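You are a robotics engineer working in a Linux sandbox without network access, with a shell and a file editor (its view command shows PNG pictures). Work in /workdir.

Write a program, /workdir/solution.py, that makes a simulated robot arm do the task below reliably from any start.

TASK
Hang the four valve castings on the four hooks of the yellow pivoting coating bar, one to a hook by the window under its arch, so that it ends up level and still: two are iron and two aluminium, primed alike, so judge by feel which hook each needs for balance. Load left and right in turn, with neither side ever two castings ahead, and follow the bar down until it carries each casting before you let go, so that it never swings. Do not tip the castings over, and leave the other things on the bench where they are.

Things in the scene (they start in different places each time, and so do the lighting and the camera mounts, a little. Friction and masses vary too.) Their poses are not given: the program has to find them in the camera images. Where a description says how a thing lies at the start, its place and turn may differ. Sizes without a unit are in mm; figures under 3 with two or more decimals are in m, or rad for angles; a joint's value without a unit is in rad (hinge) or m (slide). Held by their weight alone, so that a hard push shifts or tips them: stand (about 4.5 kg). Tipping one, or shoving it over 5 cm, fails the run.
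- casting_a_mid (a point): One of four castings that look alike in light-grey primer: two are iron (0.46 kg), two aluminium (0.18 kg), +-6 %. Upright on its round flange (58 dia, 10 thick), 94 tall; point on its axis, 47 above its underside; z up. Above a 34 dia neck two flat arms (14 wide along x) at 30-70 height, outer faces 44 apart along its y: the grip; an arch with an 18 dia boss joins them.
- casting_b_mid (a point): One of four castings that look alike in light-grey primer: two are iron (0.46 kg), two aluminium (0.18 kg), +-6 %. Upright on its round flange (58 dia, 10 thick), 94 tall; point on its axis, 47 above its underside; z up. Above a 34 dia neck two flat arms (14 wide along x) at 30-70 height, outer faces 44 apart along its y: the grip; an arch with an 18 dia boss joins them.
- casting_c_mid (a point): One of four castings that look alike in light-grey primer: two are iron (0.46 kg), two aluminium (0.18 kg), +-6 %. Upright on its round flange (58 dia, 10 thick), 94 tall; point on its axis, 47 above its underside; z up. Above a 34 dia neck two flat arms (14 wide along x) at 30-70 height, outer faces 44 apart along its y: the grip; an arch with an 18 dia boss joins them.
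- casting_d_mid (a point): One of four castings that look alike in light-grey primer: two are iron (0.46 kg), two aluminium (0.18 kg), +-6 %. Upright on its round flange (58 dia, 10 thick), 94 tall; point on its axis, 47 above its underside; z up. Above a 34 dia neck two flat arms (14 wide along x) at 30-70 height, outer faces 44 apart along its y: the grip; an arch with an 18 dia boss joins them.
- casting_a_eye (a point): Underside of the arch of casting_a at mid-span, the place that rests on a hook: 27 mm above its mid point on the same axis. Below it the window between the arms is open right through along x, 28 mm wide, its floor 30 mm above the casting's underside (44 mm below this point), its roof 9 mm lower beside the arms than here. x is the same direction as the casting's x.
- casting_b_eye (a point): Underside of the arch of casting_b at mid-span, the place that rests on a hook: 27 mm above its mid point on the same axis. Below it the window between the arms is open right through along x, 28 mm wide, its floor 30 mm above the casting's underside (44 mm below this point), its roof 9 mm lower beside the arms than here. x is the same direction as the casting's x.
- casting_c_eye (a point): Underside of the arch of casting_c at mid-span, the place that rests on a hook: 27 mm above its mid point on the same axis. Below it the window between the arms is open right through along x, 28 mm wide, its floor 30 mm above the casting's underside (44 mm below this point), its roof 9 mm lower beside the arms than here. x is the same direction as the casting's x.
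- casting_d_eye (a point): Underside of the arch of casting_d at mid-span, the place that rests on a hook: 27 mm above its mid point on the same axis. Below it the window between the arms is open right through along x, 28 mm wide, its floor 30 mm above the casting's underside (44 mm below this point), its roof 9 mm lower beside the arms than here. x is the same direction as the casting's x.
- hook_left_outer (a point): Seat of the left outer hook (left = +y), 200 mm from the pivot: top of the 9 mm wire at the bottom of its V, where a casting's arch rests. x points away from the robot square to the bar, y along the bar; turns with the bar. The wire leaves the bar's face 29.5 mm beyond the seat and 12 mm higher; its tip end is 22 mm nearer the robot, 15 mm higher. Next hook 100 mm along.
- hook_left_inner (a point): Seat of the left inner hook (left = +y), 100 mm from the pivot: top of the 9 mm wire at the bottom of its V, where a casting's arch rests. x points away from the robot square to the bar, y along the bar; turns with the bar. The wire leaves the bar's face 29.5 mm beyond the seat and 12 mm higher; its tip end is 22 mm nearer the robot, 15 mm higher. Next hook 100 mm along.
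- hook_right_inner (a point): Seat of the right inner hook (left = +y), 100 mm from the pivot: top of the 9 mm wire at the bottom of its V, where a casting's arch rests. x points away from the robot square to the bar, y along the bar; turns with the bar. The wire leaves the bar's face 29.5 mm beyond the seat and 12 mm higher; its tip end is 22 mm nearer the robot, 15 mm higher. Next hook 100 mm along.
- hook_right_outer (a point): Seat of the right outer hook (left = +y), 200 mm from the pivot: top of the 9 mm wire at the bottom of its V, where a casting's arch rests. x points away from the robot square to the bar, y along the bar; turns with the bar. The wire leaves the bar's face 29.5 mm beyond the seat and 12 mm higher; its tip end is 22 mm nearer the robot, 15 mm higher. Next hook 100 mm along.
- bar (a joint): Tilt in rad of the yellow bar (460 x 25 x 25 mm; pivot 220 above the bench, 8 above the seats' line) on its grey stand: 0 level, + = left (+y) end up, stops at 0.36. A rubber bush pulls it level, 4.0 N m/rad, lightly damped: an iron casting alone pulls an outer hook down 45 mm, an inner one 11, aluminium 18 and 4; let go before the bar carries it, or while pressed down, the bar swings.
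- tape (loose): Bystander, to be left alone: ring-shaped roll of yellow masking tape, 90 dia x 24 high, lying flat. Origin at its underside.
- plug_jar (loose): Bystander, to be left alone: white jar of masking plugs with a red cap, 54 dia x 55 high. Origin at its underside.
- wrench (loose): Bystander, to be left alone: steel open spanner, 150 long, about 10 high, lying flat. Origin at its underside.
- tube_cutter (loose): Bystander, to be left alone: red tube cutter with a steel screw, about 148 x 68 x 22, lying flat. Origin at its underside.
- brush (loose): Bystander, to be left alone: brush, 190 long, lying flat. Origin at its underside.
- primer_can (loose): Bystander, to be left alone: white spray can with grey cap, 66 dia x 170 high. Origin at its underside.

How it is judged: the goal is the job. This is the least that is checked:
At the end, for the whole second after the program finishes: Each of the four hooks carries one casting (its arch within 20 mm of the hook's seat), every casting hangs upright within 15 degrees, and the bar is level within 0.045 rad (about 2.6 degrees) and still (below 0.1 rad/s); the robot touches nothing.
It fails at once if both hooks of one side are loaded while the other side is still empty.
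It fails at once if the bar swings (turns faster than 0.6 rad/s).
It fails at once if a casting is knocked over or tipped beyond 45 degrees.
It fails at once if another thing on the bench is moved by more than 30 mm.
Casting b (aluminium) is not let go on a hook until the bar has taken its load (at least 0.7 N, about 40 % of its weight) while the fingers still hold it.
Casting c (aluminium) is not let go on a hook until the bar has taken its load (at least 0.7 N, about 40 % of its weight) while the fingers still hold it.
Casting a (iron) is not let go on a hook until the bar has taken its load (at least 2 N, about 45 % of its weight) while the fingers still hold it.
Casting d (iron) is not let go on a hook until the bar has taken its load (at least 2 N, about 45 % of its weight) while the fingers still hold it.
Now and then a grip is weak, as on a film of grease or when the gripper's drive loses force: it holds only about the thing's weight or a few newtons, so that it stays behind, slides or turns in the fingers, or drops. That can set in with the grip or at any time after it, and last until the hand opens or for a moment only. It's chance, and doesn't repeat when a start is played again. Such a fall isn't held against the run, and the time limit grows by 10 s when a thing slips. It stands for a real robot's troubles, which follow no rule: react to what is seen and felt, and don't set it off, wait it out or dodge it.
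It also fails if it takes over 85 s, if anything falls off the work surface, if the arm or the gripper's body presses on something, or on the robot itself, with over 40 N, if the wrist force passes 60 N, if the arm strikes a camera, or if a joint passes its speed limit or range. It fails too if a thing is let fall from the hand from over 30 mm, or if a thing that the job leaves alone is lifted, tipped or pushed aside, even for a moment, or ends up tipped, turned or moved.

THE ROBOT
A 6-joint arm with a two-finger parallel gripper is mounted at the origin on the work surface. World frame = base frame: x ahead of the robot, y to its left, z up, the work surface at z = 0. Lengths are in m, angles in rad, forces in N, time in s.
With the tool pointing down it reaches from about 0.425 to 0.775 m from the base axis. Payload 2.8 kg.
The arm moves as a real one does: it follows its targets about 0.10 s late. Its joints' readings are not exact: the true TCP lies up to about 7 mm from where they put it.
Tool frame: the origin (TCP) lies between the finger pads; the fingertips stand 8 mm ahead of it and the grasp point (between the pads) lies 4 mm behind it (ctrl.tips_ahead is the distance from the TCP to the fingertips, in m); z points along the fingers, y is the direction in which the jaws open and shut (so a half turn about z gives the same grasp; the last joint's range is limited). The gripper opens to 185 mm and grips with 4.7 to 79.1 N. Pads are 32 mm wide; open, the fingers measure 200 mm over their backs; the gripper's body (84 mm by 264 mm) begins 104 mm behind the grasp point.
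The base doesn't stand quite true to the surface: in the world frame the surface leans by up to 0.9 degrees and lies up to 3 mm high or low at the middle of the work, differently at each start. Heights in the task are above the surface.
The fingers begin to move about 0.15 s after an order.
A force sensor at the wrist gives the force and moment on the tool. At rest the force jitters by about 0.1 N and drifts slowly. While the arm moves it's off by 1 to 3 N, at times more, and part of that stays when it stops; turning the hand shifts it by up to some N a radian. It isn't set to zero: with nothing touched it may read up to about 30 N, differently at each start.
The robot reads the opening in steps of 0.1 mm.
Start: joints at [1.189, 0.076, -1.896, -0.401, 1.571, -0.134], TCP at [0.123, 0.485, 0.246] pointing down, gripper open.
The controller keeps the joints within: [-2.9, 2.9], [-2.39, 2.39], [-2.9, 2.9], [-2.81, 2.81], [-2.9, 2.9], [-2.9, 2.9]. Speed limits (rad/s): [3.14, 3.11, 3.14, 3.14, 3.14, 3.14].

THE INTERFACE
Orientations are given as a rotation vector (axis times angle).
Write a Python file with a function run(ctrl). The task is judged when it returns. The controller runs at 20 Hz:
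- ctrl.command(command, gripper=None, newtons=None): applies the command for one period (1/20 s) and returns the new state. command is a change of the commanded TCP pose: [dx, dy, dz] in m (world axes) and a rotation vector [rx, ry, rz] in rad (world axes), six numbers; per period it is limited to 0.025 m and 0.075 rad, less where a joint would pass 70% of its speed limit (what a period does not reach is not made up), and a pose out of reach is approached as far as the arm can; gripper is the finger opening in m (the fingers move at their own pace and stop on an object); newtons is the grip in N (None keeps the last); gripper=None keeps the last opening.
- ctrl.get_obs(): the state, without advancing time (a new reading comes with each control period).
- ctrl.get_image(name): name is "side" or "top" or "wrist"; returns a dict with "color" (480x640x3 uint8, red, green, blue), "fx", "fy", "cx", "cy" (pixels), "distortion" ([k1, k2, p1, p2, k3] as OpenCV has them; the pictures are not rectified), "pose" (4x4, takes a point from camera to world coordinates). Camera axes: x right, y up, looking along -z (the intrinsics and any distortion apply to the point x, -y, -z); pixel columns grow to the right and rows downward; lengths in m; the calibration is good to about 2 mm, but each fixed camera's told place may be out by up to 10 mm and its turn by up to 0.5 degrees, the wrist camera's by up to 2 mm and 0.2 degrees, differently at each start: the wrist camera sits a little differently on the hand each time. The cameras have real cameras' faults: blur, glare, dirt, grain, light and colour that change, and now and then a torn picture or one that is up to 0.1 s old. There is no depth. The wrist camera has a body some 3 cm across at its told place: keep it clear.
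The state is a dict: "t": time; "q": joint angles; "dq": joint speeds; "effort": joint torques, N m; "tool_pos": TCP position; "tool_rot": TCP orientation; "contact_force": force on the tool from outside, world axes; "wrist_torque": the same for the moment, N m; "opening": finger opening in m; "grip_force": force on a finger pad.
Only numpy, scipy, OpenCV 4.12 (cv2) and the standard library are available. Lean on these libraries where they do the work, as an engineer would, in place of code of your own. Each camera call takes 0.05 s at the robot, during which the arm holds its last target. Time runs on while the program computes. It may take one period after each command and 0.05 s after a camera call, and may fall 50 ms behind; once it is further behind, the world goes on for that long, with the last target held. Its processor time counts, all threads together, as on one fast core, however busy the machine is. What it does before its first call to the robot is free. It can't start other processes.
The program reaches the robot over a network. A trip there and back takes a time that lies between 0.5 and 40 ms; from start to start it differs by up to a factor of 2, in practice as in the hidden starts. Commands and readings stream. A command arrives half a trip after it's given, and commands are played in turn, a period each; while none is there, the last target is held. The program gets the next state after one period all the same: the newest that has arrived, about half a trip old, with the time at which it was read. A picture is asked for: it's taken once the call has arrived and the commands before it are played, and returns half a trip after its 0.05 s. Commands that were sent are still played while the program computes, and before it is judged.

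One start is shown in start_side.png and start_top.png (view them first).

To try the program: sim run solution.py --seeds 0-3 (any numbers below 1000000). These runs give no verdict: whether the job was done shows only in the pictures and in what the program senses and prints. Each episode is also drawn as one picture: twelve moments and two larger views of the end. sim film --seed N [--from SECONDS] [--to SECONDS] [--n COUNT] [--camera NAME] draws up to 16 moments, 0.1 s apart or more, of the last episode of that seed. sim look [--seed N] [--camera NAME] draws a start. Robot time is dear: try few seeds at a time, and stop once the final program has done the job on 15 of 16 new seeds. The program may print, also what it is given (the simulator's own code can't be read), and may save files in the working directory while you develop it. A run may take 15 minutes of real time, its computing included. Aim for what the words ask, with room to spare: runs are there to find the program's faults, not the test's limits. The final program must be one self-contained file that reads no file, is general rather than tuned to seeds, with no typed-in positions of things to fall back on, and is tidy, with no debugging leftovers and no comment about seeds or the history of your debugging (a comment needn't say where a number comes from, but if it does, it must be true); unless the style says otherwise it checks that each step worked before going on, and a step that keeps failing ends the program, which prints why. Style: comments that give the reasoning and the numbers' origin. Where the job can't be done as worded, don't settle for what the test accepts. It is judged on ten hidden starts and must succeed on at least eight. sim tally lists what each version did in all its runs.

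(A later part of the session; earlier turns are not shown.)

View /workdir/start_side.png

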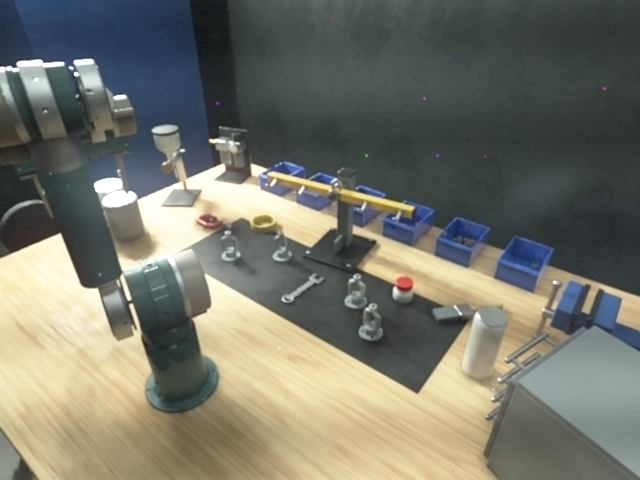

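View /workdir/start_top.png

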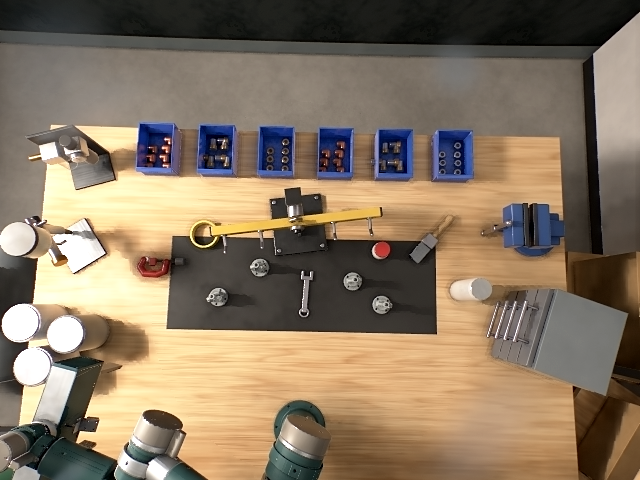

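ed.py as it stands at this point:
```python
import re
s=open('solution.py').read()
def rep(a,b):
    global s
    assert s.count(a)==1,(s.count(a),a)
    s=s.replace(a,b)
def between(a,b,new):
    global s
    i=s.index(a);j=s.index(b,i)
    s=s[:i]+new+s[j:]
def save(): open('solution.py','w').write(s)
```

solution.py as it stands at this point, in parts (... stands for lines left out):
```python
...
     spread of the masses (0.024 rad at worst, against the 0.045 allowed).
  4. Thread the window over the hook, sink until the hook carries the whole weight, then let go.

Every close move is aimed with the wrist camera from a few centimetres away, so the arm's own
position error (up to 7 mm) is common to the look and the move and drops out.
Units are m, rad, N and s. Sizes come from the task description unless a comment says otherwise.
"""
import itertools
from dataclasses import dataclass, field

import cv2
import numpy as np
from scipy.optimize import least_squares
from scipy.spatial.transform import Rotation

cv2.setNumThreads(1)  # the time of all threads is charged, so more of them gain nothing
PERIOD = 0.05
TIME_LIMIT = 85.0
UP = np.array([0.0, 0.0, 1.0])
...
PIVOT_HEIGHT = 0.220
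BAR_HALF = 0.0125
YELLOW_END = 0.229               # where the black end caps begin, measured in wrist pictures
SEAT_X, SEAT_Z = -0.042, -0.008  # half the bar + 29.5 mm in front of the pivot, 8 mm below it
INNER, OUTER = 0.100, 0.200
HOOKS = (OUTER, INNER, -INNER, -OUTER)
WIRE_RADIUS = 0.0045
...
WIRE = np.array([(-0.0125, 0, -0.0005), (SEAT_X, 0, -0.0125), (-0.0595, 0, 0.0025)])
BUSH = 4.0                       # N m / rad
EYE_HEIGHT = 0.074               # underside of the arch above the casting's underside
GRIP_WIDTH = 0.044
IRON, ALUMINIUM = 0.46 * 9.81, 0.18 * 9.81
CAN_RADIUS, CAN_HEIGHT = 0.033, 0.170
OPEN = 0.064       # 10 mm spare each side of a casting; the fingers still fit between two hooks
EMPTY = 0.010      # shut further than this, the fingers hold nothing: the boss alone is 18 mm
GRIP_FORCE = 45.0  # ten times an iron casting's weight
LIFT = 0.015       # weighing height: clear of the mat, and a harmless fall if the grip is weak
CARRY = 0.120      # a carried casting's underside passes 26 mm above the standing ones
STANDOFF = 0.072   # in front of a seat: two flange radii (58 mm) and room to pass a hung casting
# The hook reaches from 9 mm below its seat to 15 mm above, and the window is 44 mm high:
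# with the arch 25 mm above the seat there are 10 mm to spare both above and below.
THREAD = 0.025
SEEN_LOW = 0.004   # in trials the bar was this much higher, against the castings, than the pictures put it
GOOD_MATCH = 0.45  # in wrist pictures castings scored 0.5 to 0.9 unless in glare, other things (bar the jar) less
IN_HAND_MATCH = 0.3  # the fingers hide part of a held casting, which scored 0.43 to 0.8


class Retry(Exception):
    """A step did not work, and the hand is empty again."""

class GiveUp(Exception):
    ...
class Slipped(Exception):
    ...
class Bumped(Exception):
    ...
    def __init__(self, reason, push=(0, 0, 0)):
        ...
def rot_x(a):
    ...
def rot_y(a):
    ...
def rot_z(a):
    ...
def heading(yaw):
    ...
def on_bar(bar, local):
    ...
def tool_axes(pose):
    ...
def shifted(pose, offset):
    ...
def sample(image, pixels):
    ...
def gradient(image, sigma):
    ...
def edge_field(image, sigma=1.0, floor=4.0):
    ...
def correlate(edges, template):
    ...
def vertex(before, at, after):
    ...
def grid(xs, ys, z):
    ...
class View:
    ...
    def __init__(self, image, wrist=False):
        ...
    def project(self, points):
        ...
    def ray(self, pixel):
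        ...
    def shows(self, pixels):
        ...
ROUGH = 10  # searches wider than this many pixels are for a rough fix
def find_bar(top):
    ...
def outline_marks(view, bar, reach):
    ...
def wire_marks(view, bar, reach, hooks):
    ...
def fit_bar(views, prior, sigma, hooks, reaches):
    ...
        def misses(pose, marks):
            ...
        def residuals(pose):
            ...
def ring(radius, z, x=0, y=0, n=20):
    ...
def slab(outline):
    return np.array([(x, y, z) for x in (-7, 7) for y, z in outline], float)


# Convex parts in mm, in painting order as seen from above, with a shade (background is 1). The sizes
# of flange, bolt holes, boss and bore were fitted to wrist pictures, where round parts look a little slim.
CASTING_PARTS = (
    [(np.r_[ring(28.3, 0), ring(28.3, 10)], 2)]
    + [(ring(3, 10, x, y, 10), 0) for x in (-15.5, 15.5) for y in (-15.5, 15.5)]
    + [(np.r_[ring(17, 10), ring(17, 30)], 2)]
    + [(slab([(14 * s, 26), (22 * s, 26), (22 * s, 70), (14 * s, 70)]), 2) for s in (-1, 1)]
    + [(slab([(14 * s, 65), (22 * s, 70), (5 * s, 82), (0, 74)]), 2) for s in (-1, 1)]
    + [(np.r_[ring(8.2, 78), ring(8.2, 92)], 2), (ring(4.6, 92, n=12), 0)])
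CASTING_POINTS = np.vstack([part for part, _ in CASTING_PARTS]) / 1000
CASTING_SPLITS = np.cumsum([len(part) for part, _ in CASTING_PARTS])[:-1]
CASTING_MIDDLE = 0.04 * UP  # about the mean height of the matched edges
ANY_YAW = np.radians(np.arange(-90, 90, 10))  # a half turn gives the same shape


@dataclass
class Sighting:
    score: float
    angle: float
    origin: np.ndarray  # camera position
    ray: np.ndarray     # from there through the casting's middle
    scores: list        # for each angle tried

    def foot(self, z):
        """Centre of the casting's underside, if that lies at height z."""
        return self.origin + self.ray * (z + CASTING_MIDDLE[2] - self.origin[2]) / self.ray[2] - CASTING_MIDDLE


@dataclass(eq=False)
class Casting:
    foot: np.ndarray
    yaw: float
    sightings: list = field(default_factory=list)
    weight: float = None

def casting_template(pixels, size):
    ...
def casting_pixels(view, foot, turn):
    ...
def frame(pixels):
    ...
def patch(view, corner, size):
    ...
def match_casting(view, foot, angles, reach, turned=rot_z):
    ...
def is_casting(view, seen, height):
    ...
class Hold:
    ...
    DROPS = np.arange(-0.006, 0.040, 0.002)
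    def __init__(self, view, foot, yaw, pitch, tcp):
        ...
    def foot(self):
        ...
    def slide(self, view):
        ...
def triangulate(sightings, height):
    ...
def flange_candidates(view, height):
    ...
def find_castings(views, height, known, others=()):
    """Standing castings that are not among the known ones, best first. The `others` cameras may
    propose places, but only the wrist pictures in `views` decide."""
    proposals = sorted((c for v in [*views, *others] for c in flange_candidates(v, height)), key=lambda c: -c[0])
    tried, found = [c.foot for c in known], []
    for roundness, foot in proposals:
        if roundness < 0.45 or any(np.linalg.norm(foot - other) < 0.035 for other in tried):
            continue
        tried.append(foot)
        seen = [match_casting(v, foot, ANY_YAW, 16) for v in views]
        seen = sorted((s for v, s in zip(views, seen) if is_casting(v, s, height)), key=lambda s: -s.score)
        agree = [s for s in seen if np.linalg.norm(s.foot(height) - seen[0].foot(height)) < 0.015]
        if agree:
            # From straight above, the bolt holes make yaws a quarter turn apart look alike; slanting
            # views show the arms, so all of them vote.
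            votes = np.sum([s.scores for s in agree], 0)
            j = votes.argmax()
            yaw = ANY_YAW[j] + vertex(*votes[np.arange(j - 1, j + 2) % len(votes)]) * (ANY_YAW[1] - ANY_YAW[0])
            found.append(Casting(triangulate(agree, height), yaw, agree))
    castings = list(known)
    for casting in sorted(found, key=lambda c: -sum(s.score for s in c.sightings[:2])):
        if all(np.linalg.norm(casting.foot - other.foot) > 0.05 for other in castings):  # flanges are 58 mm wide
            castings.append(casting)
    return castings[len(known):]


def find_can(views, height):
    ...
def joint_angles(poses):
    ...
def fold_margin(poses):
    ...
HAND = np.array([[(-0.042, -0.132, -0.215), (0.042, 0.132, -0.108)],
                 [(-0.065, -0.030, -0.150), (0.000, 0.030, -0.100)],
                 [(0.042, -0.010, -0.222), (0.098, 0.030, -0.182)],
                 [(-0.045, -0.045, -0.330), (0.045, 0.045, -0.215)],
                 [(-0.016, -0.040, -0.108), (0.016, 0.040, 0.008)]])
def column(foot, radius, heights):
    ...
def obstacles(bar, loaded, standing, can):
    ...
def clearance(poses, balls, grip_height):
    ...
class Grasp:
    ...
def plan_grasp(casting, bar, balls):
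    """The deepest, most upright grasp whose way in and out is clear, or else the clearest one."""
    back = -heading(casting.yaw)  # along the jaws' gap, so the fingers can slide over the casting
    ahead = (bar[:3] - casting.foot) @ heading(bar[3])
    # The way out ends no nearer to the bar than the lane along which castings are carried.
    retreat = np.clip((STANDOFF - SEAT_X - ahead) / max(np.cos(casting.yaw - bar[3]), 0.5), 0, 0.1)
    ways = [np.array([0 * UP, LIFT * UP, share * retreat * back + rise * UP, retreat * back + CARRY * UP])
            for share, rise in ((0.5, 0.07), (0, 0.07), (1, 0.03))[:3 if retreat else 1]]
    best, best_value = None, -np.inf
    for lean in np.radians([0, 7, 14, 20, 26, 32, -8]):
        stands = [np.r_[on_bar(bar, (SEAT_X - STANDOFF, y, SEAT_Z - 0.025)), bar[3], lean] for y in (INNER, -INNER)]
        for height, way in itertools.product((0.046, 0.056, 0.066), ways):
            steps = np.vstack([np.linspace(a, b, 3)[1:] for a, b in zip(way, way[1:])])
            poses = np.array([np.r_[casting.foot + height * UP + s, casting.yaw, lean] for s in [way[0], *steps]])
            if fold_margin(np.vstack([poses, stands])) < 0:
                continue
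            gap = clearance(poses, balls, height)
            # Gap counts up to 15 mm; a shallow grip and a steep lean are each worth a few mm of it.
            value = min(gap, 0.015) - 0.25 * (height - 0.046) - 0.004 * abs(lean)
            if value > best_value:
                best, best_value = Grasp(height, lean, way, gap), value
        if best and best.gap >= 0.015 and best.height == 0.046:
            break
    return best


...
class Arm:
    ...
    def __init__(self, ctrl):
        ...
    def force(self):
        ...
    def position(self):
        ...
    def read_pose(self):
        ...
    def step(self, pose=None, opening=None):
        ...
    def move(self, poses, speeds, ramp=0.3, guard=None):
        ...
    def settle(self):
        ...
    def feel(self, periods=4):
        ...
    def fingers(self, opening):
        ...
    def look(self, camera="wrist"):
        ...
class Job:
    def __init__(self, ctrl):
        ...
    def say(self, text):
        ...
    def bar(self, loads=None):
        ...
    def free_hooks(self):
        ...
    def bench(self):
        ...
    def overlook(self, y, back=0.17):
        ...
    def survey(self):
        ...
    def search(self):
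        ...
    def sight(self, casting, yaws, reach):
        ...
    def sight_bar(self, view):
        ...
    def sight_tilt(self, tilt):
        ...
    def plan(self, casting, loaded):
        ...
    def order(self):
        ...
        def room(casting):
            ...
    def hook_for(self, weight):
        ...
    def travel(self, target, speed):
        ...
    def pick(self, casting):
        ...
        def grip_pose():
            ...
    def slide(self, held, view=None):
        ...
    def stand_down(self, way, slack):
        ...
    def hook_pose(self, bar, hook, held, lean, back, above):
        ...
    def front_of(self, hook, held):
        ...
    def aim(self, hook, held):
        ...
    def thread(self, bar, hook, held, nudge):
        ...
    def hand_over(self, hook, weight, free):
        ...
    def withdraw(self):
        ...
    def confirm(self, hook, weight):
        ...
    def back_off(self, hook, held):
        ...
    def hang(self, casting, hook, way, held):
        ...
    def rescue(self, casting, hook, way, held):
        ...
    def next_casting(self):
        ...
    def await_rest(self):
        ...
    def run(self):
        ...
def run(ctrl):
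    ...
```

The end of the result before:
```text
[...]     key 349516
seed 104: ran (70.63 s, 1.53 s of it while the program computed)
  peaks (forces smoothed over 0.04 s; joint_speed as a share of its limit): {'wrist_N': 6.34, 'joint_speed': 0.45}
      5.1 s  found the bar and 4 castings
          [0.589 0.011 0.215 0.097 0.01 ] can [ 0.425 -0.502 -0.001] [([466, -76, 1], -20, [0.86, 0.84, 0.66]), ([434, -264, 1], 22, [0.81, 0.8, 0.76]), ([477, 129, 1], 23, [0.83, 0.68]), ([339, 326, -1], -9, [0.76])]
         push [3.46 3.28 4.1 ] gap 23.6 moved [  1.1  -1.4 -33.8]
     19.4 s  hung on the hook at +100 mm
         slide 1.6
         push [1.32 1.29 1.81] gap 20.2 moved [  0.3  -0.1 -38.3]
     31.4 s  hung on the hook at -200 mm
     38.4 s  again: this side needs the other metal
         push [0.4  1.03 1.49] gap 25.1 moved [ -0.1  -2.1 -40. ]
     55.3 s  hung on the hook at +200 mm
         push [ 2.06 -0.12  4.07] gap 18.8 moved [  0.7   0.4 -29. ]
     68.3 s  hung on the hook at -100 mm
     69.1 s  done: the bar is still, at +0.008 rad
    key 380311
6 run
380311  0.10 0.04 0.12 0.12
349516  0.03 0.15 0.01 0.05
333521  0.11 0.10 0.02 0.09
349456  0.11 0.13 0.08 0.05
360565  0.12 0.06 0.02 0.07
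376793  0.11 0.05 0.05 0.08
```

```bash
cd /workdir; cp $(ls -t pics/film_*_102.png | head -1) m.png; sed -n '/^class Arm/,$p' solution.py
```

View /workdir/m.png

```text
class Arm:
    """Smooth moves of the commanded pose [x, y, z, yaw, lean], and readings at rest."""

    def __init__(self, ctrl):
        self.ctrl = ctrl
        self.state = ctrl.get_obs()
        self.pose = self.read_pose()
        self.holding = False  # while set, every period checks that the casting is still there
        self.weak_periods = 0

    @property
    def force(self):
        return np.asarray(self.state["contact_force"])

    @property
    def position(self):
        return np.asarray(self.state["tool_pos"])

    def read_pose(self):
        x = Rotation.from_rotvec(self.state["tool_rot"]).as_matrix()[:, 0]
        return np.r_[self.position, np.arctan2(x[1], x[0]), np.arcsin(x[2])]

    def step(self, pose=None, opening=None):
        pose = self.pose if pose is None else pose
        turn = Rotation.from_matrix(tool_axes(pose) @ tool_axes(self.pose).T).as_rotvec()
        self.state = self.ctrl.command(np.r_[pose[:3] - self.pose[:3], turn], opening, GRIP_FORCE)
        self.pose = pose
        if self.holding and self.state["opening"] < GRIP_WIDTH - 0.003:
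            raise Slipped("the fingers closed further")
        # What a brief dip in grip did is judged by the camera before the casting goes on a hook.
        self.weak_periods = self.weak_periods + 1 if self.holding and self.state["grip_force"] < GRIP_FORCE / 3 else 0
        if self.weak_periods > 5:
            raise Slipped("the grip has lost its force")

    def move(self, poses, speeds, ramp=0.3, guard=None):
        """Follow a polyline, rounded off by a filter `ramp` seconds long. With `guard`, stop if the
        force changes by more than that."""
        corners = np.vstack([self.pose, poses])
        points = np.vstack([self.pose] + [np.linspace(a, b, 9)[1:] for a, b in zip(corners, corners[1:])])
        legs = np.diff(points, axis=0)
        speeds = np.repeat(np.broadcast_to(speeds, len(poses)), 8)
        # The controller drops motion beyond 1.5 rad/s of turn or 2.2 rad/s of any joint: stay well under.
        times = np.max([np.linalg.norm(legs[:, :3], axis=1) / speeds, np.hypot(legs[:, 3], legs[:, 4]) / 0.9,
                        np.abs(np.diff(joint_angles(points), axis=0)).max(1) / 1.5], 0)
        knots = np.r_[0, np.cumsum(times + 1e-6)]
        n = max(round(ramp / PERIOD), 1)
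        clock = np.arange(2 - n, np.ceil(knots[-1] / PERIOD) + n) * PERIOD
        kernel = np.hanning(n + 2)[1:-1]
        path = np.array([np.convolve(np.interp(clock, knots, p), kernel / kernel.sum(), "valid") for p in points.T]).T
        rest, strikes = self.force, 0
        for pose in path:
            self.step(pose)
            strikes = strikes + 1 if guard and np.linalg.norm(self.force - rest) > guard else 0
            if strikes == 2 or strikes and np.linalg.norm(self.force - rest) > 2 * guard:  # one small one may be a spike
                push = self.force - rest
                self.step(self.read_pose())
                raise Bumped(f"felt {np.linalg.norm(push):.1f} N", push)

    def settle(self):
        """Wait until the TCP has all but stopped for 0.1 s, the age a picture may have."""
        track = [self.position]
        for _ in range(20):
            self.step()
            track.append(self.position)
            if len(track) > 3 and np.linalg.norm(track[-1] - track[-3]) < 0.0005:
                break

    def feel(self, periods=4):
        """Mean force on the tool. The sensor has no true zero, so only differences mean anything."""
        readings = []
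        for _ in range(periods):
            self.step()
            readings.append(self.force)
        return np.mean(readings, 0)

    def fingers(self, opening):
        """Order an opening and wait until the fingers have stopped; they start 0.15 s late."""
        track = []
        for _ in range(30):
            self.step(opening=opening)
            track.append(self.state["opening"])
            if len(track) > 6 and abs(track[-1] - track[-3]) < 0.0006:
                break
        return track[-1]

    def look(self, camera="wrist"):
        return View(self.ctrl.get_image(camera), camera == "wrist")


# ------------------------------------------------------------------------------------- the job

class Job:
    def __init__(self, ctrl):
        self.arm = Arm(ctrl)
        self.level_bar = None  # the bar's pose with nothing on it
        self.near_bar = None   # its pose as last seen from in front of a hook
        self.can = None
        self.standing = []
        self.hung = {}         # hook's y on the bar -> weight on it, in the order of hanging

    def say(self, text):
        print(f"{self.arm.state['t']:5.1f} s  {text}")

    def bar(self, loads=None):
        """Where the bush lets the bar rest under these loads."""
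        loads = self.hung if loads is None else loads
        return self.level_bar + [0, 0, 0, 0, -sum(y * weight for y, weight in loads.items()) / BUSH]

    def free_hooks(self):
        return [y for y in HOOKS if y not in self.hung]

    def bench(self):
        return self.level_bar[2] + SEEN_LOW - PIVOT_HEIGHT

    # --- finding things

    def overlook(self, y, back=0.17):
        """A wrist picture from high in front of the bar, y to the left of the robot's centre line."""
        arm, bar = self.arm, self.level_bar
        arm.step(opening=EMPTY)  # nearly shut, the fingers hide least
        arm.move([np.r_[on_bar(bar, (-back, y - bar[1], 0.08)), bar[3], 0]], 0.35, 0.4)
        arm.settle()
        return arm.look()

    def survey(self):
        for _ in range(3):
            top, side = self.arm.look("top"), self.arm.look("side")
            self.level_bar = find_bar(top)
            if self.level_bar is None:
                continue
            # Far apart, to give heights and because the mat's glare hides a casting from some angles.
            views = [self.overlook(y) for y in (0.27, 0.02, -0.23)]
            # The top camera may be 2 cm out; the bench's height and lean are known much better.
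            fitted = fit_bar(views, self.level_bar, [0.02, 0.02, 0.005, 0.05, 0.012], HOOKS, (24, 12, 8, 4))
            if fitted is not None:
                self.level_bar = fitted
                self.can = find_can([top, side, *views], self.bench())
                self.standing = find_castings(views, self.bench(), [], [top])[:4]
                self.say(f"found the bar and {len(self.standing)} castings")
                return
            self.arm.move([np.r_[rot_z(1.2) @ self.arm.pose[:3], 0.6, 0]], 0.3)  # out of the top camera's way
        raise GiveUp("the bar cannot be found")

    def search(self):
        """Look for a casting that is not accounted for: from here first, then from along the bench."""
        here = self.arm.pose[1]
        for y in [None] + sorted((0.36, 0.14, -0.1, -0.33), key=lambda y: abs(y - here)):
            view = self.arm.look() if y is None else self.overlook(y, 0.21)
            found = find_castings([view], self.bench(), self.standing)[:4 - len(self.hung) - len(self.standing)]
            if found:
                self.standing += found
                return
        raise Retry("no upright casting is in sight")

    def sight(self, casting, yaws, reach):
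        """A fresh look at a casting, taken again if the picture is spoilt."""
        for _ in range(3):
            view = self.arm.look()
            seen = match_casting(view, casting.foot, yaws, reach)
            if is_casting(view, seen, casting.foot[2]):
                return seen
        return None

    def sight_bar(self, view):
        """The bar as seen from close by, if it is about where its loads should put it."""
        expected = self.bar()
        bar = fit_bar([view], expected, [0.004, 0.004, 0.003, 0.01, 0.012], self.free_hooks(), (9, 4))
        if bar is None or np.linalg.norm(bar[:3] - expected[:3]) > 0.012 or abs(bar[4] - expected[4]) > 0.045:
            return None
        return bar

    def sight_tilt(self, tilt):
        """The bar's tilt, if it is near `tilt`, from the spot where its pivot was last located."""
        seen = fit_bar([self.arm.look()], np.r_[self.near_bar[:4], tilt], [0.0005, 0.0005, 0.0005, 0.002, 0.03], (), (9, 4))
        return seen[4] if seen is not None and abs(seen[4] - tilt) < 0.04 else None

    # --- choosing

    def plan(self, casting, loaded):
        others = [c for c in self.standing if c is not casting]
        return plan_grasp(casting, self.bar(), obstacles(self.bar(), loaded, others, self.can))

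    def order(self):
        """Hung castings narrow the space in front of the bar, so take the most hemmed-in first."""
        def room(casting):
            grasp = self.plan(casting, HOOKS)
            return (min(grasp.gap, 0.015) - 0.01 * grasp.lean if grasp else -1,
                    np.linalg.norm(casting.foot[:2] - self.arm.pose[:2]))
        self.standing.sort(key=room)

    def hook_for(self, weight):
        """The hook for a casting of this weight on the side whose turn it is; None if it is taken."""
        distance = INNER if weight == IRON else OUTER
        if self.hung:
            side = -np.sign(list(self.hung)[-1])
        else:  # start away from the next casting, which then still has free space above it
            after = self.standing[min(1, len(self.standing) - 1)]
            side = -1 if (after.foot - self.level_bar[:3]) @ heading(self.level_bar[3] + np.pi / 2) > 0 else 1
        if side * distance not in self.hung:
            return side * distance
        if -side * distance in self.hung:
            return None
        # Swapping castings to keep strict turns costs about 6 s. If that time is not there, the other
        # side may go next, as long as the sides are even: it still never gets two ahead.
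        even = sum(np.sign(y) for y in self.hung) == 0
        if even and self.arm.state["t"] + 6 + 2 * 17 > TIME_LIMIT:
            return -side * distance
        return -side * distance if sum(np.sign(y) for y in self.hung) == side else None

    # --- picking

    def travel(self, target, speed):
        """Go to a pose at carrying height or above, rising first and sinking last."""
        start, level = self.arm.pose, max(self.arm.pose[2], target[2])
        via = (start + target) / 2
        via[2] = max(via[2], level - 0.03)
        self.arm.move([via, target], speed, 0.4)

    def pick(self, casting):
        """Grip a casting and lift it just clear. Returns the way out and its hold."""
        arm = self.arm
        grasp = self.plan(casting, self.hung)
        # The gripper's quoted size is a box round a slimmer shape, so a small overlap is still clear.
        if grasp is None or grasp.gap < -0.008:
            self.standing.append(self.standing.pop(self.standing.index(casting)))
            raise Retry("there is no room to grip the casting")

        def grip_pose():
            return np.r_[casting.foot + grasp.height * UP, casting.yaw, grasp.lean]

        arm.step(opening=OPEN)
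        self.travel(shifted(grip_pose(), grasp.way_up[-1]), 0.35)
        arm.settle()
        seen = self.sight(casting, casting.yaw + np.radians(np.arange(-12, 13, 4)), 14)
        if seen is None:
            self.standing.remove(casting)
            raise Retry("the casting is not where it was")
        # Earlier sightings give the height; they are used once, as the casting may be moved afterwards.
        height = triangulate(casting.sightings + [seen], self.bench())[2] if casting.sightings else casting.foot[2]
        casting.foot, casting.yaw, casting.sightings = seen.foot(height), seen.angle, []
        way = [shifted(grip_pose(), offset) for offset in grasp.way_up]
        try:
            arm.move(way[::-1], np.array([0.05, 0.2, 0.15, 0.06]), guard=8.0)
        except Bumped as bump:
            arm.move([p for p in way if p[2] > arm.pose[2] + 0.005] + way[-1:], 0.1)
            raise Retry(f"touched something on the way down ({bump})")
        arm.settle()
        empty = arm.feel(3)[2]
        width = arm.fingers(0.0)
        try:
            if abs(width - GRIP_WIDTH) > 0.003:
                if 0.013 < width < 0.020:  # the boss or the narrow sides of the arms: a quarter turn out
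                    casting.yaw -= np.copysign(np.pi / 2, casting.yaw)
                raise Slipped(f"the fingers stopped at {width * 1000:.0f} mm")
            arm.step()
            arm.holding = True
            # The jaws have centred the casting, and it still stands at a known height: this look
            # gives its place in the hand, as seen by the camera that will also see the hook.
            for _ in range(3):
                view = arm.look()
                # The bench's lean and the arm's errors make it seem pitched by a degree or two.
                seen = match_casting(view, casting.foot, np.radians(np.arange(-4, 4.1, 1)), 10,
                                     lambda a: rot_z(casting.yaw) @ rot_y(a))
                if seen.score > IN_HAND_MATCH:
                    break
            else:
                raise Slipped("it is not seen between the fingers")
            casting.foot = seen.foot(casting.foot[2])
            held = Hold(view, casting.foot, casting.yaw, seen.angle, arm.position)
            arm.move([way[1]], 0.06, 0.2)
            arm.settle()
            weight = empty - arm.feel()[2]
            if self.slide(held) > 0.004:
                raise Slipped("it stayed behind")
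            if min(abs(weight - IRON), abs(weight - ALUMINIUM)) > 1.0:  # the two are 2.7 N apart
                raise Slipped(f"{weight:.1f} N is neither iron nor aluminium")
        except Slipped as slip:
            self.stand_down(way, LIFT)
            raise Retry(f"the casting did not come up properly: {slip}")
        casting.weight = IRON if weight > (IRON + ALUMINIUM) / 2 else ALUMINIUM
        self.say(f"lifted {weight:.2f} N: {'iron' if casting.weight == IRON else 'aluminium'}")
        return way, held

    def slide(self, held, view=None):
        """How much further the casting has slid; a spoilt picture is not taken for a loss."""
        for _ in range(3):
            drop = held.slide(view or self.arm.look())
            if drop is not None:
                return drop - held.drop
            view = None
        raise Slipped("it is no longer seen upright between the fingers")

    def stand_down(self, way, slack):
        """Take the casting back down the way it came, open once it stands, and leave upwards. It may
        hang up to `slack` lower in the fingers than it did, so that stretch goes slowly, by feel."""
        arm = self.arm
        arm.holding = False
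        near = np.array([np.interp(way[0][2] + slack + 0.006, np.array(way)[:, 2], p) for p in np.transpose(way)])
        if arm.pose[2] > near[2]:
            arm.move([p for p in way[::-1] if near[2] < p[2] < arm.pose[2]] + [near], 0.15)
            arm.settle()
        if arm.state["opening"] > EMPTY:
            try:
                arm.move([p for p in way[::-1] if p[2] < arm.pose[2]] + way[:1], 0.02, 0.2, guard=IRON - 1.0)
            except Bumped:
                pass  # it stands
            arm.settle()
        arm.fingers(OPEN)
        arm.move([p for p in way if p[2] > arm.pose[2] + 0.005] + way[-1:], 0.2)

    # --- hanging

    def hook_pose(self, bar, hook, held, lean, back, above):
        """Hand pose with the casting upright and its arch `back` in front of a seat and `above` it."""
        eye = on_bar(bar, (SEAT_X, hook, SEAT_Z)) - back * heading(bar[3]) + (above + SEEN_LOW) * UP
        return np.r_[eye - EYE_HEIGHT * UP - rot_z(bar[3]) @ held.foot, bar[3], lean]

    def front_of(self, hook, held):
        return self.hook_pose(self.bar(), hook, held, self.arm.pose[4], STANDOFF, THREAD)

    def aim(self, hook, held):
        """From in front of the hook: the bar's pose as seen from here. The grip is checked too:
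        a short slide that has stopped is allowed for, if 18 mm of the arms stay on the pads."""
        arm = self.arm
        front = self.front_of(hook, held)
        for attempt in range(4):
            arm.settle()
            view = arm.look()
            drop = self.slide(held, view)
            if drop > 0.0025:
                self.say(f"the casting has slid {drop * 1000:.0f} mm")
                held.drop += drop
                if held.foot[2] < -0.060 and drop > 0.004 or self.slide(held) > 0.002:
                    raise Slipped("it has slid too far, or is sliding still")
            bar = self.sight_bar(view)
            if bar is not None:
                self.near_bar = bar
                return bar
            if attempt:  # not just one spoilt picture: try from a little further along
                arm.move([shifted(front, rot_z(front[3]) @ [0, 0.03 * (-1) ** attempt, 0.01])], 0.15)
        raise Bumped("the bar is not seen where it should be")

    def thread(self, bar, hook, held, nudge):
        """Slide the window over the hook. Returns the sensor's reading with the casting hanging free."""
        arm = self.arm
        before = arm.feel(3)
        # The arch is 14 mm wide and the V is steeper towards the tip, so it sits 2 mm behind the bend.
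        over = self.hook_pose(bar, hook, held, arm.pose[4], -0.002, THREAD)
        # The camera's pose follows the readings, not the targets.
        over = shifted(over, arm.pose[:3] - arm.position + nudge)
        arm.move([shifted(over, -0.042 * heading(bar[3])), over], np.array([0.09, 0.05]), guard=3.0)
        arm.settle()
        # The later reading has had less time to drift, unless the casting already touches the hook.
        after = arm.feel(5)
        return after if abs(after[2] - before[2]) < 0.7 else before

    def hand_over(self, hook, weight, free):
        """Sink with the bar until it carries the whole casting, so that letting go changes nothing."""
        arm = self.arm
        stiffness = BUSH / hook ** 2
        start = arm.pose
        droop = arm.position[2] - start[2]
        slow = min(0.16 * abs(hook), 0.025)  # turns the bar at 0.16 rad/s at most
        lowest = start[2] - THREAD - weight / stiffness - 0.012
        recent = [(arm.force - free, start[2])]
        touching = recent[0][0][2] > 0.7
        # The seat moves on an arc, some 1.5 mm inwards over the whole sag.
        sag = weight / stiffness
        inwards = np.diff([on_bar(self.bar(loads), (SEAT_X, hook, SEAT_Z))
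                           for loads in (self.hung, {**self.hung, hook: weight})], axis=0)[0] * [1, 1, 0] / sag
        speed = 0.0
        while True:
            sunk = start[2] - arm.pose[2]
            # Brisk while the gap is surely open; speed changes are eased, as they shake the sensor.
            speed += np.clip((0.035 if sunk < 0.009 and not touching else slow) - speed, -0.005, 0.008)
            push, height = np.mean([force for force, _ in recent], 0), np.mean([z for _, z in recent])
            carrying = (touching or sunk > 0.014) and push[2] > 0.25 * weight
            # The arm trails its target: count the load that the travel still to come will add.
            if carrying and push[2] + stiffness * (height - arm.pose[2]) > weight + 0.1:
                break
            if arm.pose[2] < lowest:
                raise Bumped("the hook took no load")
            motion = speed * PERIOD * (inwards * (touching or sunk > THREAD - 0.007) - UP)
            if carrying:
                # A sideways push comes from the slopes of the V or the arch. Yielding to it leads to where
                # the casting rests without sliding; gently, because the bottom of the V is stiff.
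                motion[:2] += np.clip(0.00025 * (push[:2] - np.clip(push[:2], -0.3, 0.3)), -0.0002, 0.0002)
            arm.step(shifted(arm.pose, motion))
            recent = recent[-3:] + [(arm.force - free, arm.position[2] - droop)]
        # 0.014 rad of misfit rings at about 0.2 rad/s, a third of what counts as a swing.
        tolerance = 0.014 * BUSH / abs(hook)
        for _ in range(6):
            arm.settle()
            push = arm.feel() - free
            if abs(push[2] - weight) < tolerance:
                return push
            arm.move([shifted(arm.pose, np.clip(0.8 * (push[2] - weight) / stiffness, -0.006, 0.006) * UP)], 0.7 * slow, 0.15)
        raise Bumped(f"the hook's load stays at {push[2]:.1f} N")

    def withdraw(self):
        arm = self.arm
        arm.holding = False
        arm.fingers(OPEN)
        arm.move([shifted(arm.pose, -STANDOFF * heading(arm.pose[3]))], 0.15)
        arm.settle()

    def confirm(self, hook, weight):
        """Book the hook as loaded if the bar leans as it then should (about 0.1 rad more than
        before), or if the casting is seen hanging there."""
        expected = self.near_bar - [0, 0, 0, 0, hook * weight / BUSH]
        foot = on_bar(expected, (SEAT_X, hook, SEAT_Z)) - EYE_HEIGHT * UP
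        for _ in range(6):
            tilt = self.sight_tilt(expected[4])
            if tilt is not None or match_casting(self.arm.look(), foot, [expected[3]], 12).score > GOOD_MATCH:
                self.hung[hook] = weight
                self.near_bar = expected
                self.say(f"hung on the hook at {hook * 1000:+.0f} mm")
                return True
        return False

    def back_off(self, hook, held):
        """Undo a hanging that went wrong, casting still in hand: up off the hook, then straight out."""
        arm = self.arm
        arm.holding = False
        front = self.front_of(hook, held)
        arm.move([np.r_[arm.pose[:2], max(front[2], arm.pose[2]), arm.pose[3:]]], 0.02)
        arm.move([np.r_[front[:2], arm.pose[2:]]], 0.05)

    def hang(self, casting, hook, way, held):
        arm = self.arm
        try:
            arm.move([way[2], way[3], self.front_of(hook, held)], np.array([0.15, 0.2, 0.3]), 0.4)
            nudge = np.zeros(3)
            for _ in range(3):
                bar = self.aim(hook, held)
                try:
                    push = self.hand_over(hook, casting.weight, self.thread(bar, hook, held, nudge))
                    self.say(f"the hook carries {push[2]:.2f} N")
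                    break
                except Bumped as bump:
                    self.say(f"backing off the hook: {bump}")
                    # The hook's round tip pushes the casting the way it has to go.
                    across = bump.push - heading(bar[3]) * (bump.push @ heading(bar[3]))
                    nudge += 0.004 * across / max(np.linalg.norm(across), 1.0)
                    self.back_off(hook, held)
                    arm.holding = True
            else:
                raise Bumped("the casting will not go on the hook")
        except (Slipped, Bumped) as trouble:
            self.say(f"trouble: {trouble}")
            self.rescue(casting, hook, way, held)
            return
        self.withdraw()
        self.standing.remove(casting)
        if not self.confirm(hook, casting.weight):
            raise Retry("the bar does not lean as it should")

    def rescue(self, casting, hook, way, held):
        """After a slip: leave the casting on the hook if it has landed there, else stand it down."""
        arm = self.arm
        arm.holding = False
        arm.settle()
        front = self.front_of(hook, held)
        past_front = (arm.pose[:3] - front[:3]) @ heading(front[3])
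        at_hook = past_front > 0.005 and np.linalg.norm(arm.pose[:3] - front[:3]) < STANDOFF + 0.03
        if at_hook and arm.state["opening"] < EMPTY:
            self.withdraw()
            if self.confirm(hook, casting.weight):
                self.standing.remove(casting)
                return
        elif at_hook:
            self.back_off(hook, held)
        if arm.state["opening"] > EMPTY and abs(arm.state["opening"] - OPEN) > 0.005:
            if arm.pose[2] > way[-1][2]:
                arm.move([np.r_[way[-1][:2], arm.pose[2], way[-1][3:]]], 0.2, 0.5)
            self.stand_down(way, 0.035 if arm.state["opening"] > GRIP_WIDTH - 0.003 else 0.06)
            raise Retry("the casting is back on the bench")
        if arm.pose[2] < way[-1][2] - 0.005 and not at_hook:
            arm.fingers(OPEN)
            arm.move([p for p in way if p[2] > arm.pose[2] + 0.005] + way[-1:], 0.2)
        self.standing.remove(casting)
        self.search()
        self.standing.insert(0, self.standing.pop())
        raise Retry("the casting was dropped")

    def next_casting(self):
        usable = [c for c in self.standing if c.weight is None or self.hook_for(c.weight) is not None]
        if not usable and len(self.standing) + len(self.hung) < 4:
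            self.search()
            return
        casting = (usable or self.standing)[0]
        way, held = self.pick(casting)
        hook = self.hook_for(casting.weight)
        if hook is None:
            self.stand_down(way, 0.0)
            raise Retry("this side needs the other metal")
        self.hang(casting, hook, way, held)

    def await_rest(self):
        """Watch the bar for a full swing (about 0.5 s) at a time until it is still: 0.1 rad/s at
        that pace would be 0.016 rad from crest to trough."""
        deadline = min(self.arm.state["t"] + 8, max(TIME_LIMIT - 1.5, self.arm.state["t"] + 1))
        tilts = []
        while self.arm.state["t"] < deadline:
            tilt = self.sight_tilt(self.near_bar[4])
            self.arm.step()
            if tilt is not None:
                tilts = tilts[-5:] + [tilt - self.level_bar[4]]
            if len(tilts) == 6 and np.ptp(tilts) < 0.008:
                self.say(f"done: the bar is still, at {np.mean(tilts):+.3f} rad")
                return
        self.say("all four are hung, but the bar was not seen to come to rest")

    def run(self):
        self.survey()
        self.order()
        failures = 0
        while len(self.hung) < 4:
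            try:
                done = len(self.hung)
                self.next_casting()
                failures *= done == len(self.hung)
            except Retry as reason:
                self.say(f"again: {reason}")
                failures += 1
                if failures > 4:
                    raise GiveUp(str(reason))
        self.await_rest()


def run(ctrl):
    job = Job(ctrl)
    try:
        job.run()
    except GiveUp as reason:
        job.say(f"stopped with {len(job.hung)} of 4 hung: {reason}")
```

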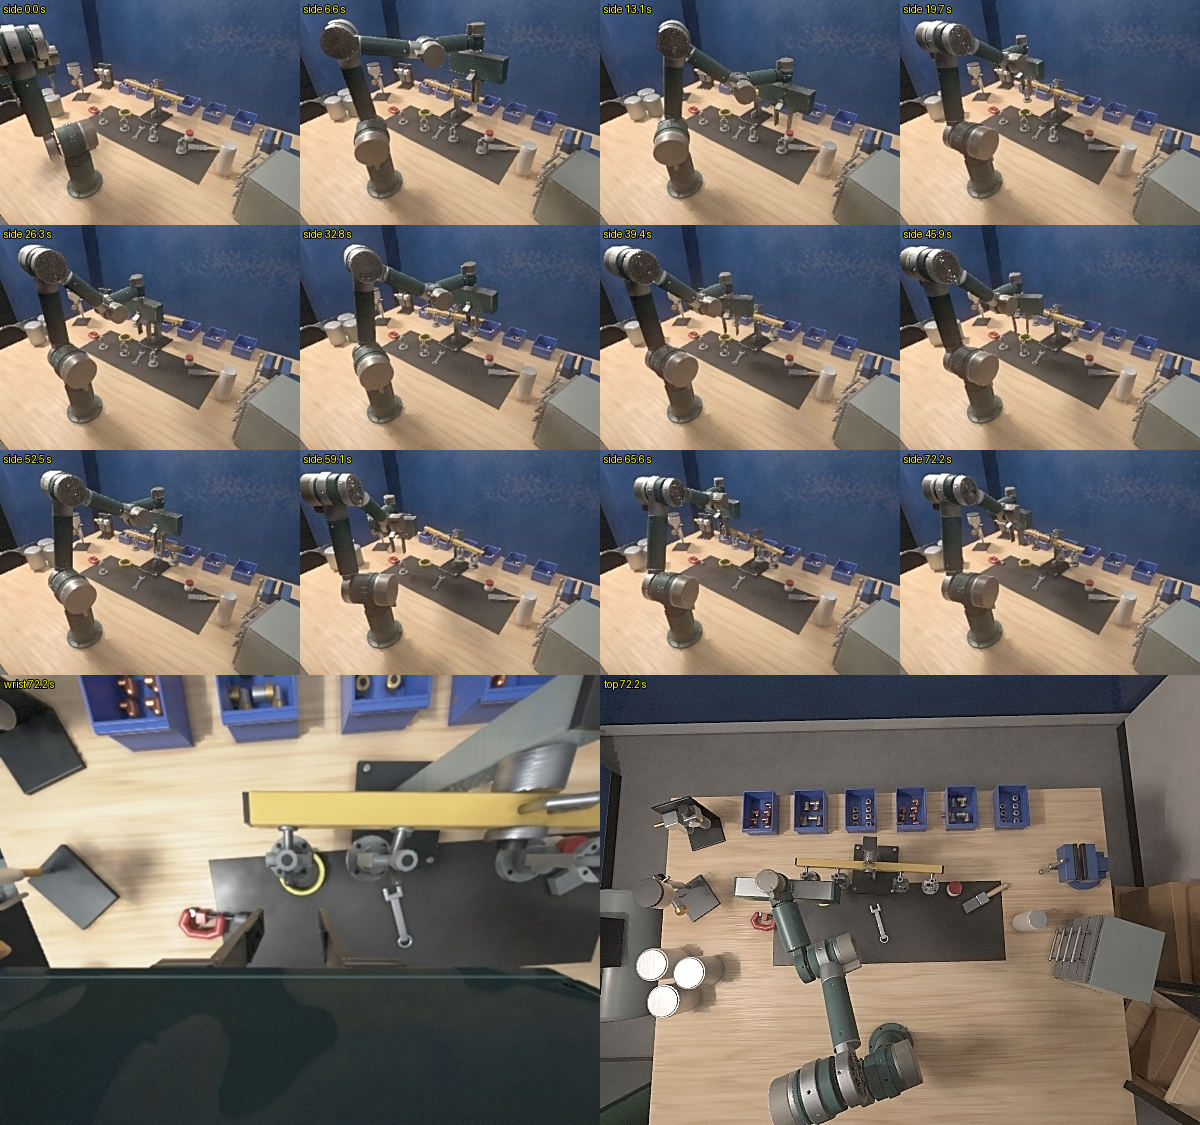

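```bash
cd /workdir; cat > e8.py <<'E'
import ed
from ed import rep,between,save
rep("other things (bar the jar) less","and of other things only the jar as much")
rep('''        self.weak_periods = 0
''','''        self.weak_periods = 0
        self.forces = deque([self.force], maxlen=3)
''')
rep("import itertools\n","import itertools\nfrom collections import deque\n")
rep('''        self.pose = pose
''','''        self.pose = pose
        self.forces.append(self.force)
''')
between('        rest, strikes = self.force, 0','    def settle(','''        rest = np.median(self.forces, 0)  # medians, because single readings sometimes spike by several N
        for i, pose in enumerate(path):
            try:
                self.step(pose)
            except Slipped:
                self.holding = False
                for at in i + np.cumsum([0.8, 0.6, 0.4, 0.2]):  # brake gently: a jerk would finish a weak grip
                    self.step(np.array([np.interp(at, np.arange(len(path)), p) for p in path.T]))
                raise
            push = np.median(self.forces, 0) - rest
            if guard and np.linalg.norm(push) > guard:
                self.step(self.read_pose())
                raise Bumped(f"felt {np.linalg.norm(push):.1f} N", push)

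''')
rep('"""Mean force on the tool.','"""Median force on the tool.')
rep("        return np.mean(readings, 0)","        return np.median(readings, 0)")
between("        # Swapping castings to keep","    # --- picking",'''        # Swapping castings to keep strict turns costs about 6 s, and two hangings of 14.5 s follow. If
        # that time is not there, the other side may go next while the sides are even: never two ahead.
        even = sum(np.sign(y) for y in self.hung) == 0
        return -side * distance if even and self.arm.state["t"] + 6 + 2 * 14.5 > TIME_LIMIT else None

''')
between("    def thread(self","    def hand_over(",'''    def thread(self, bar, hook, held, nudge):
        """Slide the window over the hook. Returns the sensor's reading with the casting hanging free."""
        arm = self.arm
        before = arm.feel(3)
        # The arch is 14 mm wide and the V is steeper towards the tip: in trials it settled 3 mm behind the bend.
        over = self.hook_pose(bar, hook, held, arm.pose[4], -0.003, THREAD)
        # The camera's pose follows the readings, not the targets.
        over = shifted(over, arm.pose[:3] - arm.position + nudge)
        try:
            arm.move([shifted(over, -0.043 * heading(bar[3])), over], np.array([0.09, 0.05]), guard=3.0)
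        except (Slipped, Bumped) as trouble:
            # With the arch past the top of the hook's tip (20 mm short of here), a casting that slips
            # lands in the V. Pulling back would drag it off, so the hook is the safest place for it.
            arm.holding = False
            arm.settle()
            inside = (over[:3] - arm.position) @ heading(bar[3]) < 0.020
            drop = held.slide(arm.look())
            if not inside or isinstance(trouble, Bumped) and drop is not None and drop - held.drop < 0.004:
                raise
            self.say(f"slipping over the hook: {trouble}")
            arm.move([over], 0.02)
        arm.holding = False  # from here on, whatever the fingers let slip the hook takes, and that is felt
        arm.settle()
        # The later reading has had less time to drift, unless the casting already touches the hook.
        after = arm.feel(5)
        return after if abs(after[2] - before[2]) < 0.7 else before

''')
rep('''        recent = [(arm.force - free, start[2])]
        touching = recent[0][0][2] > 0.7
''','''        recent = [(force - free, start[2]) for force in arm.forces]
        touching = np.median(arm.forces, 0)[2] - free[2] > 0.7
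''')
rep("            carrying = (touching or sunk > 0.014) and","            touching |= push[2] > weight - 0.3 > 3  # an iron casting has slid down onto the hook\n            carrying = (touching or sunk > 0.014) and") if 0 else None
rep('''        arm.settle()
        front = self.front_of(hook, held)
        past_front''','''        arm.settle()
        if arm.state["opening"] < GRIP_WIDTH - 0.003:
            arm.fingers(0.0)  # they end on the boss or on nothing
        front = self.front_of(hook, held)
        past_front''')
rep("way[-1][3:]]], 0.2, 0.5)","way[-1][3:]]], 0.2, 0.6)")
rep("+ [near], 0.15)","+ [near], 0.12, 0.5)")
# search with decisive yaw
rep('''    weight: float = None
''','''    yaw_sure: bool = True
    weight: float = None
    cramped: bool = False  # the hand has met something unforeseen on its way to this one
''')
rep("found.append(Casting(triangulate(agree, height), yaw, agree))","found.append(Casting(triangulate(agree, height), yaw, agree, votes[j] - votes[j - len(votes) // 2] > 0.06))")
between('        here = self.arm.pose[1]','    def sight(self','''        here, views, found = self.arm.pose[1], [], []
        for y in [None] + sorted((0.36, 0.14, -0.1, -0.33), key=lambda y: abs(y - here)):
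            views.append(self.arm.look() if y is None else self.overlook(y, 0.21))
            found = find_castings(views[-2:], self.bench(), self.standing)[:1] or found
            if found and found[0].yaw_sure:
                break
        if not found:
            raise Retry("no upright casting is in sight; one that has fallen over cannot be stood up")
        self.standing.insert(0, found[0])

''')
rep('''        self.standing.insert(0, self.standing.pop())
        raise Retry("the casting was dropped")''','''        raise Retry("the casting was dropped")''')
rep('''        self.standing.remove(casting)
        self.search()
''','''        self.standing.remove(casting)
        self.search()
''')
rep("itertools.product((0.046, 0.056, 0.066), ways)","itertools.product(GRIP_HEIGHTS[2 * casting.cramped:], ways)")
rep("0.25 * (height - 0.046)","0.25 * (height - GRIP_HEIGHTS[0])")
rep("best.height == 0.046","best.height == GRIP_HEIGHTS[0]")
rep('''@dataclass
class Grasp:''','''# TCP heights above a casting's underside. The tips reach 8 mm lower and the arms end at 70 mm, so the
# pads cover 32, 22 or 12 mm of them. The highest lifts the gripper's body just over the spray can.
GRIP_HEIGHTS = (0.046, 0.056, 0.066)


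@dataclass
class Grasp:''')
rep('''            raise Retry(f"touched''','''            casting.cramped = True
            raise Retry(f"touched''')
rep('''        if not usable and len(self.standing) + len(self.hung) < 4:
            self.search()
            return
        casting = (usable or self.standing)[0]
''','''        if not usable and len(self.standing) + len(self.hung) < 4:
            self.search()
        casting = (usable or self.standing)[0]  # with none usable, a weighing was wrong: weigh again
''')
rep('''                done = len(self.hung)
                self.next_casting()
                failures *= done == len(self.hung)
''','''                self.next_casting()
                failures = 0
''')
save()
E
python3 e8.py
cat > inj.txt <<'E'

_PLAN=[('hang',22,30),('thread',21,30),('hang',9,30),('hand_over',6,30)]
_st={'k':0,'n':0,'left':0,'last':None,'count':{}}
_cmd=_Rec.command
def _inj(s,c,g=None,n=None):
    _st['n']=_st['n']+1 if s.tag==_st['last'] else 0;_st['last']=s.tag
    if _st['k']<len(_PLAN) and _st['left']==0 and s.job.arm.state['opening']<.046:
        tag,at,dur=_PLAN[_st['k']]
        if s.tag==tag and _st['n']==at: _st['k']+=1;_st['left']=5;print('   INJECT',tag,s.job.arm.state['t'],s.job.arm.pose.round(3))
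    if _st['left']:
        _st['left']-=1;g=.047 if _st['left'] else 0.
    return _cmd(s,c,g,n)
_Rec.command=_inj
FILM=False
E
cat solution.py wrap.txt inj.txt > inj.py; sim run inj.py --seeds 101 | grep -v -e tilt
```

```text
seed 101: ran (69.8 s, 3.51 s of it while the program computed)
  peaks (forces smoothed over 0.04 s; joint_speed as a share of its limit): {'wrist_N': 12.93, 'joint_speed': 0.48}
  printed:
      5.5 s  found the bar and 4 castings
          [ 0.571 -0.048  0.217  0.062 -0.003] can [ 0.453 -0.516  0.001] [([444, 75, 0], -20, [0.9, 0.87]), ([459, -302, 1], -16, [0.87, 0.86]), ([430, -162, 2], -16, [0.84, 0.83, 0.83]), ([440, 349, 1], -22, [0.8])]
     11.2 s  lifted 2.06 N: aluminium
       INJECT hang 12.3417 [ 0.444  0.123  0.197 -0.051  0.244]
     12.8 s  trouble: the fingers closed further
     20.6 s  again: no upright casting is in sight; one that has fallen over cannot be stood up
     25.3 s  lifted 1.98 N: aluminium
       INJECT thread 29.2833 [0.497 0.145 0.207 0.064 0.122]
     30.1 s  slipping over the hook: the fingers closed further
         push [-1.25 -0.81  1.81] gap -18.1 moved [0. 0. 0.]
     31.2 s  the hook carries 1.81 N
     32.9 s  hung on the hook at +200 mm
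     37.6 s  lifted 4.53 N: iron
       INJECT hang 38.1167 [ 0.432 -0.162  0.104 -0.273  0.   ]
     38.8 s  trouble: the fingers closed further
     39.5 s  again: the casting was dropped
     43.7 s  lifted 5.16 N: iron
       INJECT hand_over 47.8583 [ 0.538 -0.152  0.211  0.06   0.   ]
         push [ 5.47 -3.68  4.85] gap -13.0 moved [0.  0.  0.9]
     51.5 s  the hook carries 4.85 N
     53.1 s  hung on the hook at -100 mm
     58.6 s  lifted 4.61 N: iron
         push [3.07 0.53 4.07] gap 14.8 moved [  1.2  -1.7 -25. ]
     64.7 s  the hook carries 4.07 N
     66.2 s  hung on the hook at +100 mm
     67.7 s  again: there is no room to grip the casting
     67.7 s  again: there is no room to grip the casting
     67.7 s  again: there is no room to grip the casting
     67.7 s  again: there is no room to grip the casting
     67.7 s  again: there is no room to grip the casting
     67.7 s  stopped with 3 of 4 hung: there is no room to grip the casting
    key 333521
     67.7 s  end
seed 101 drawn, picture: /workdir/pics/film_22_101.png
1 run
```

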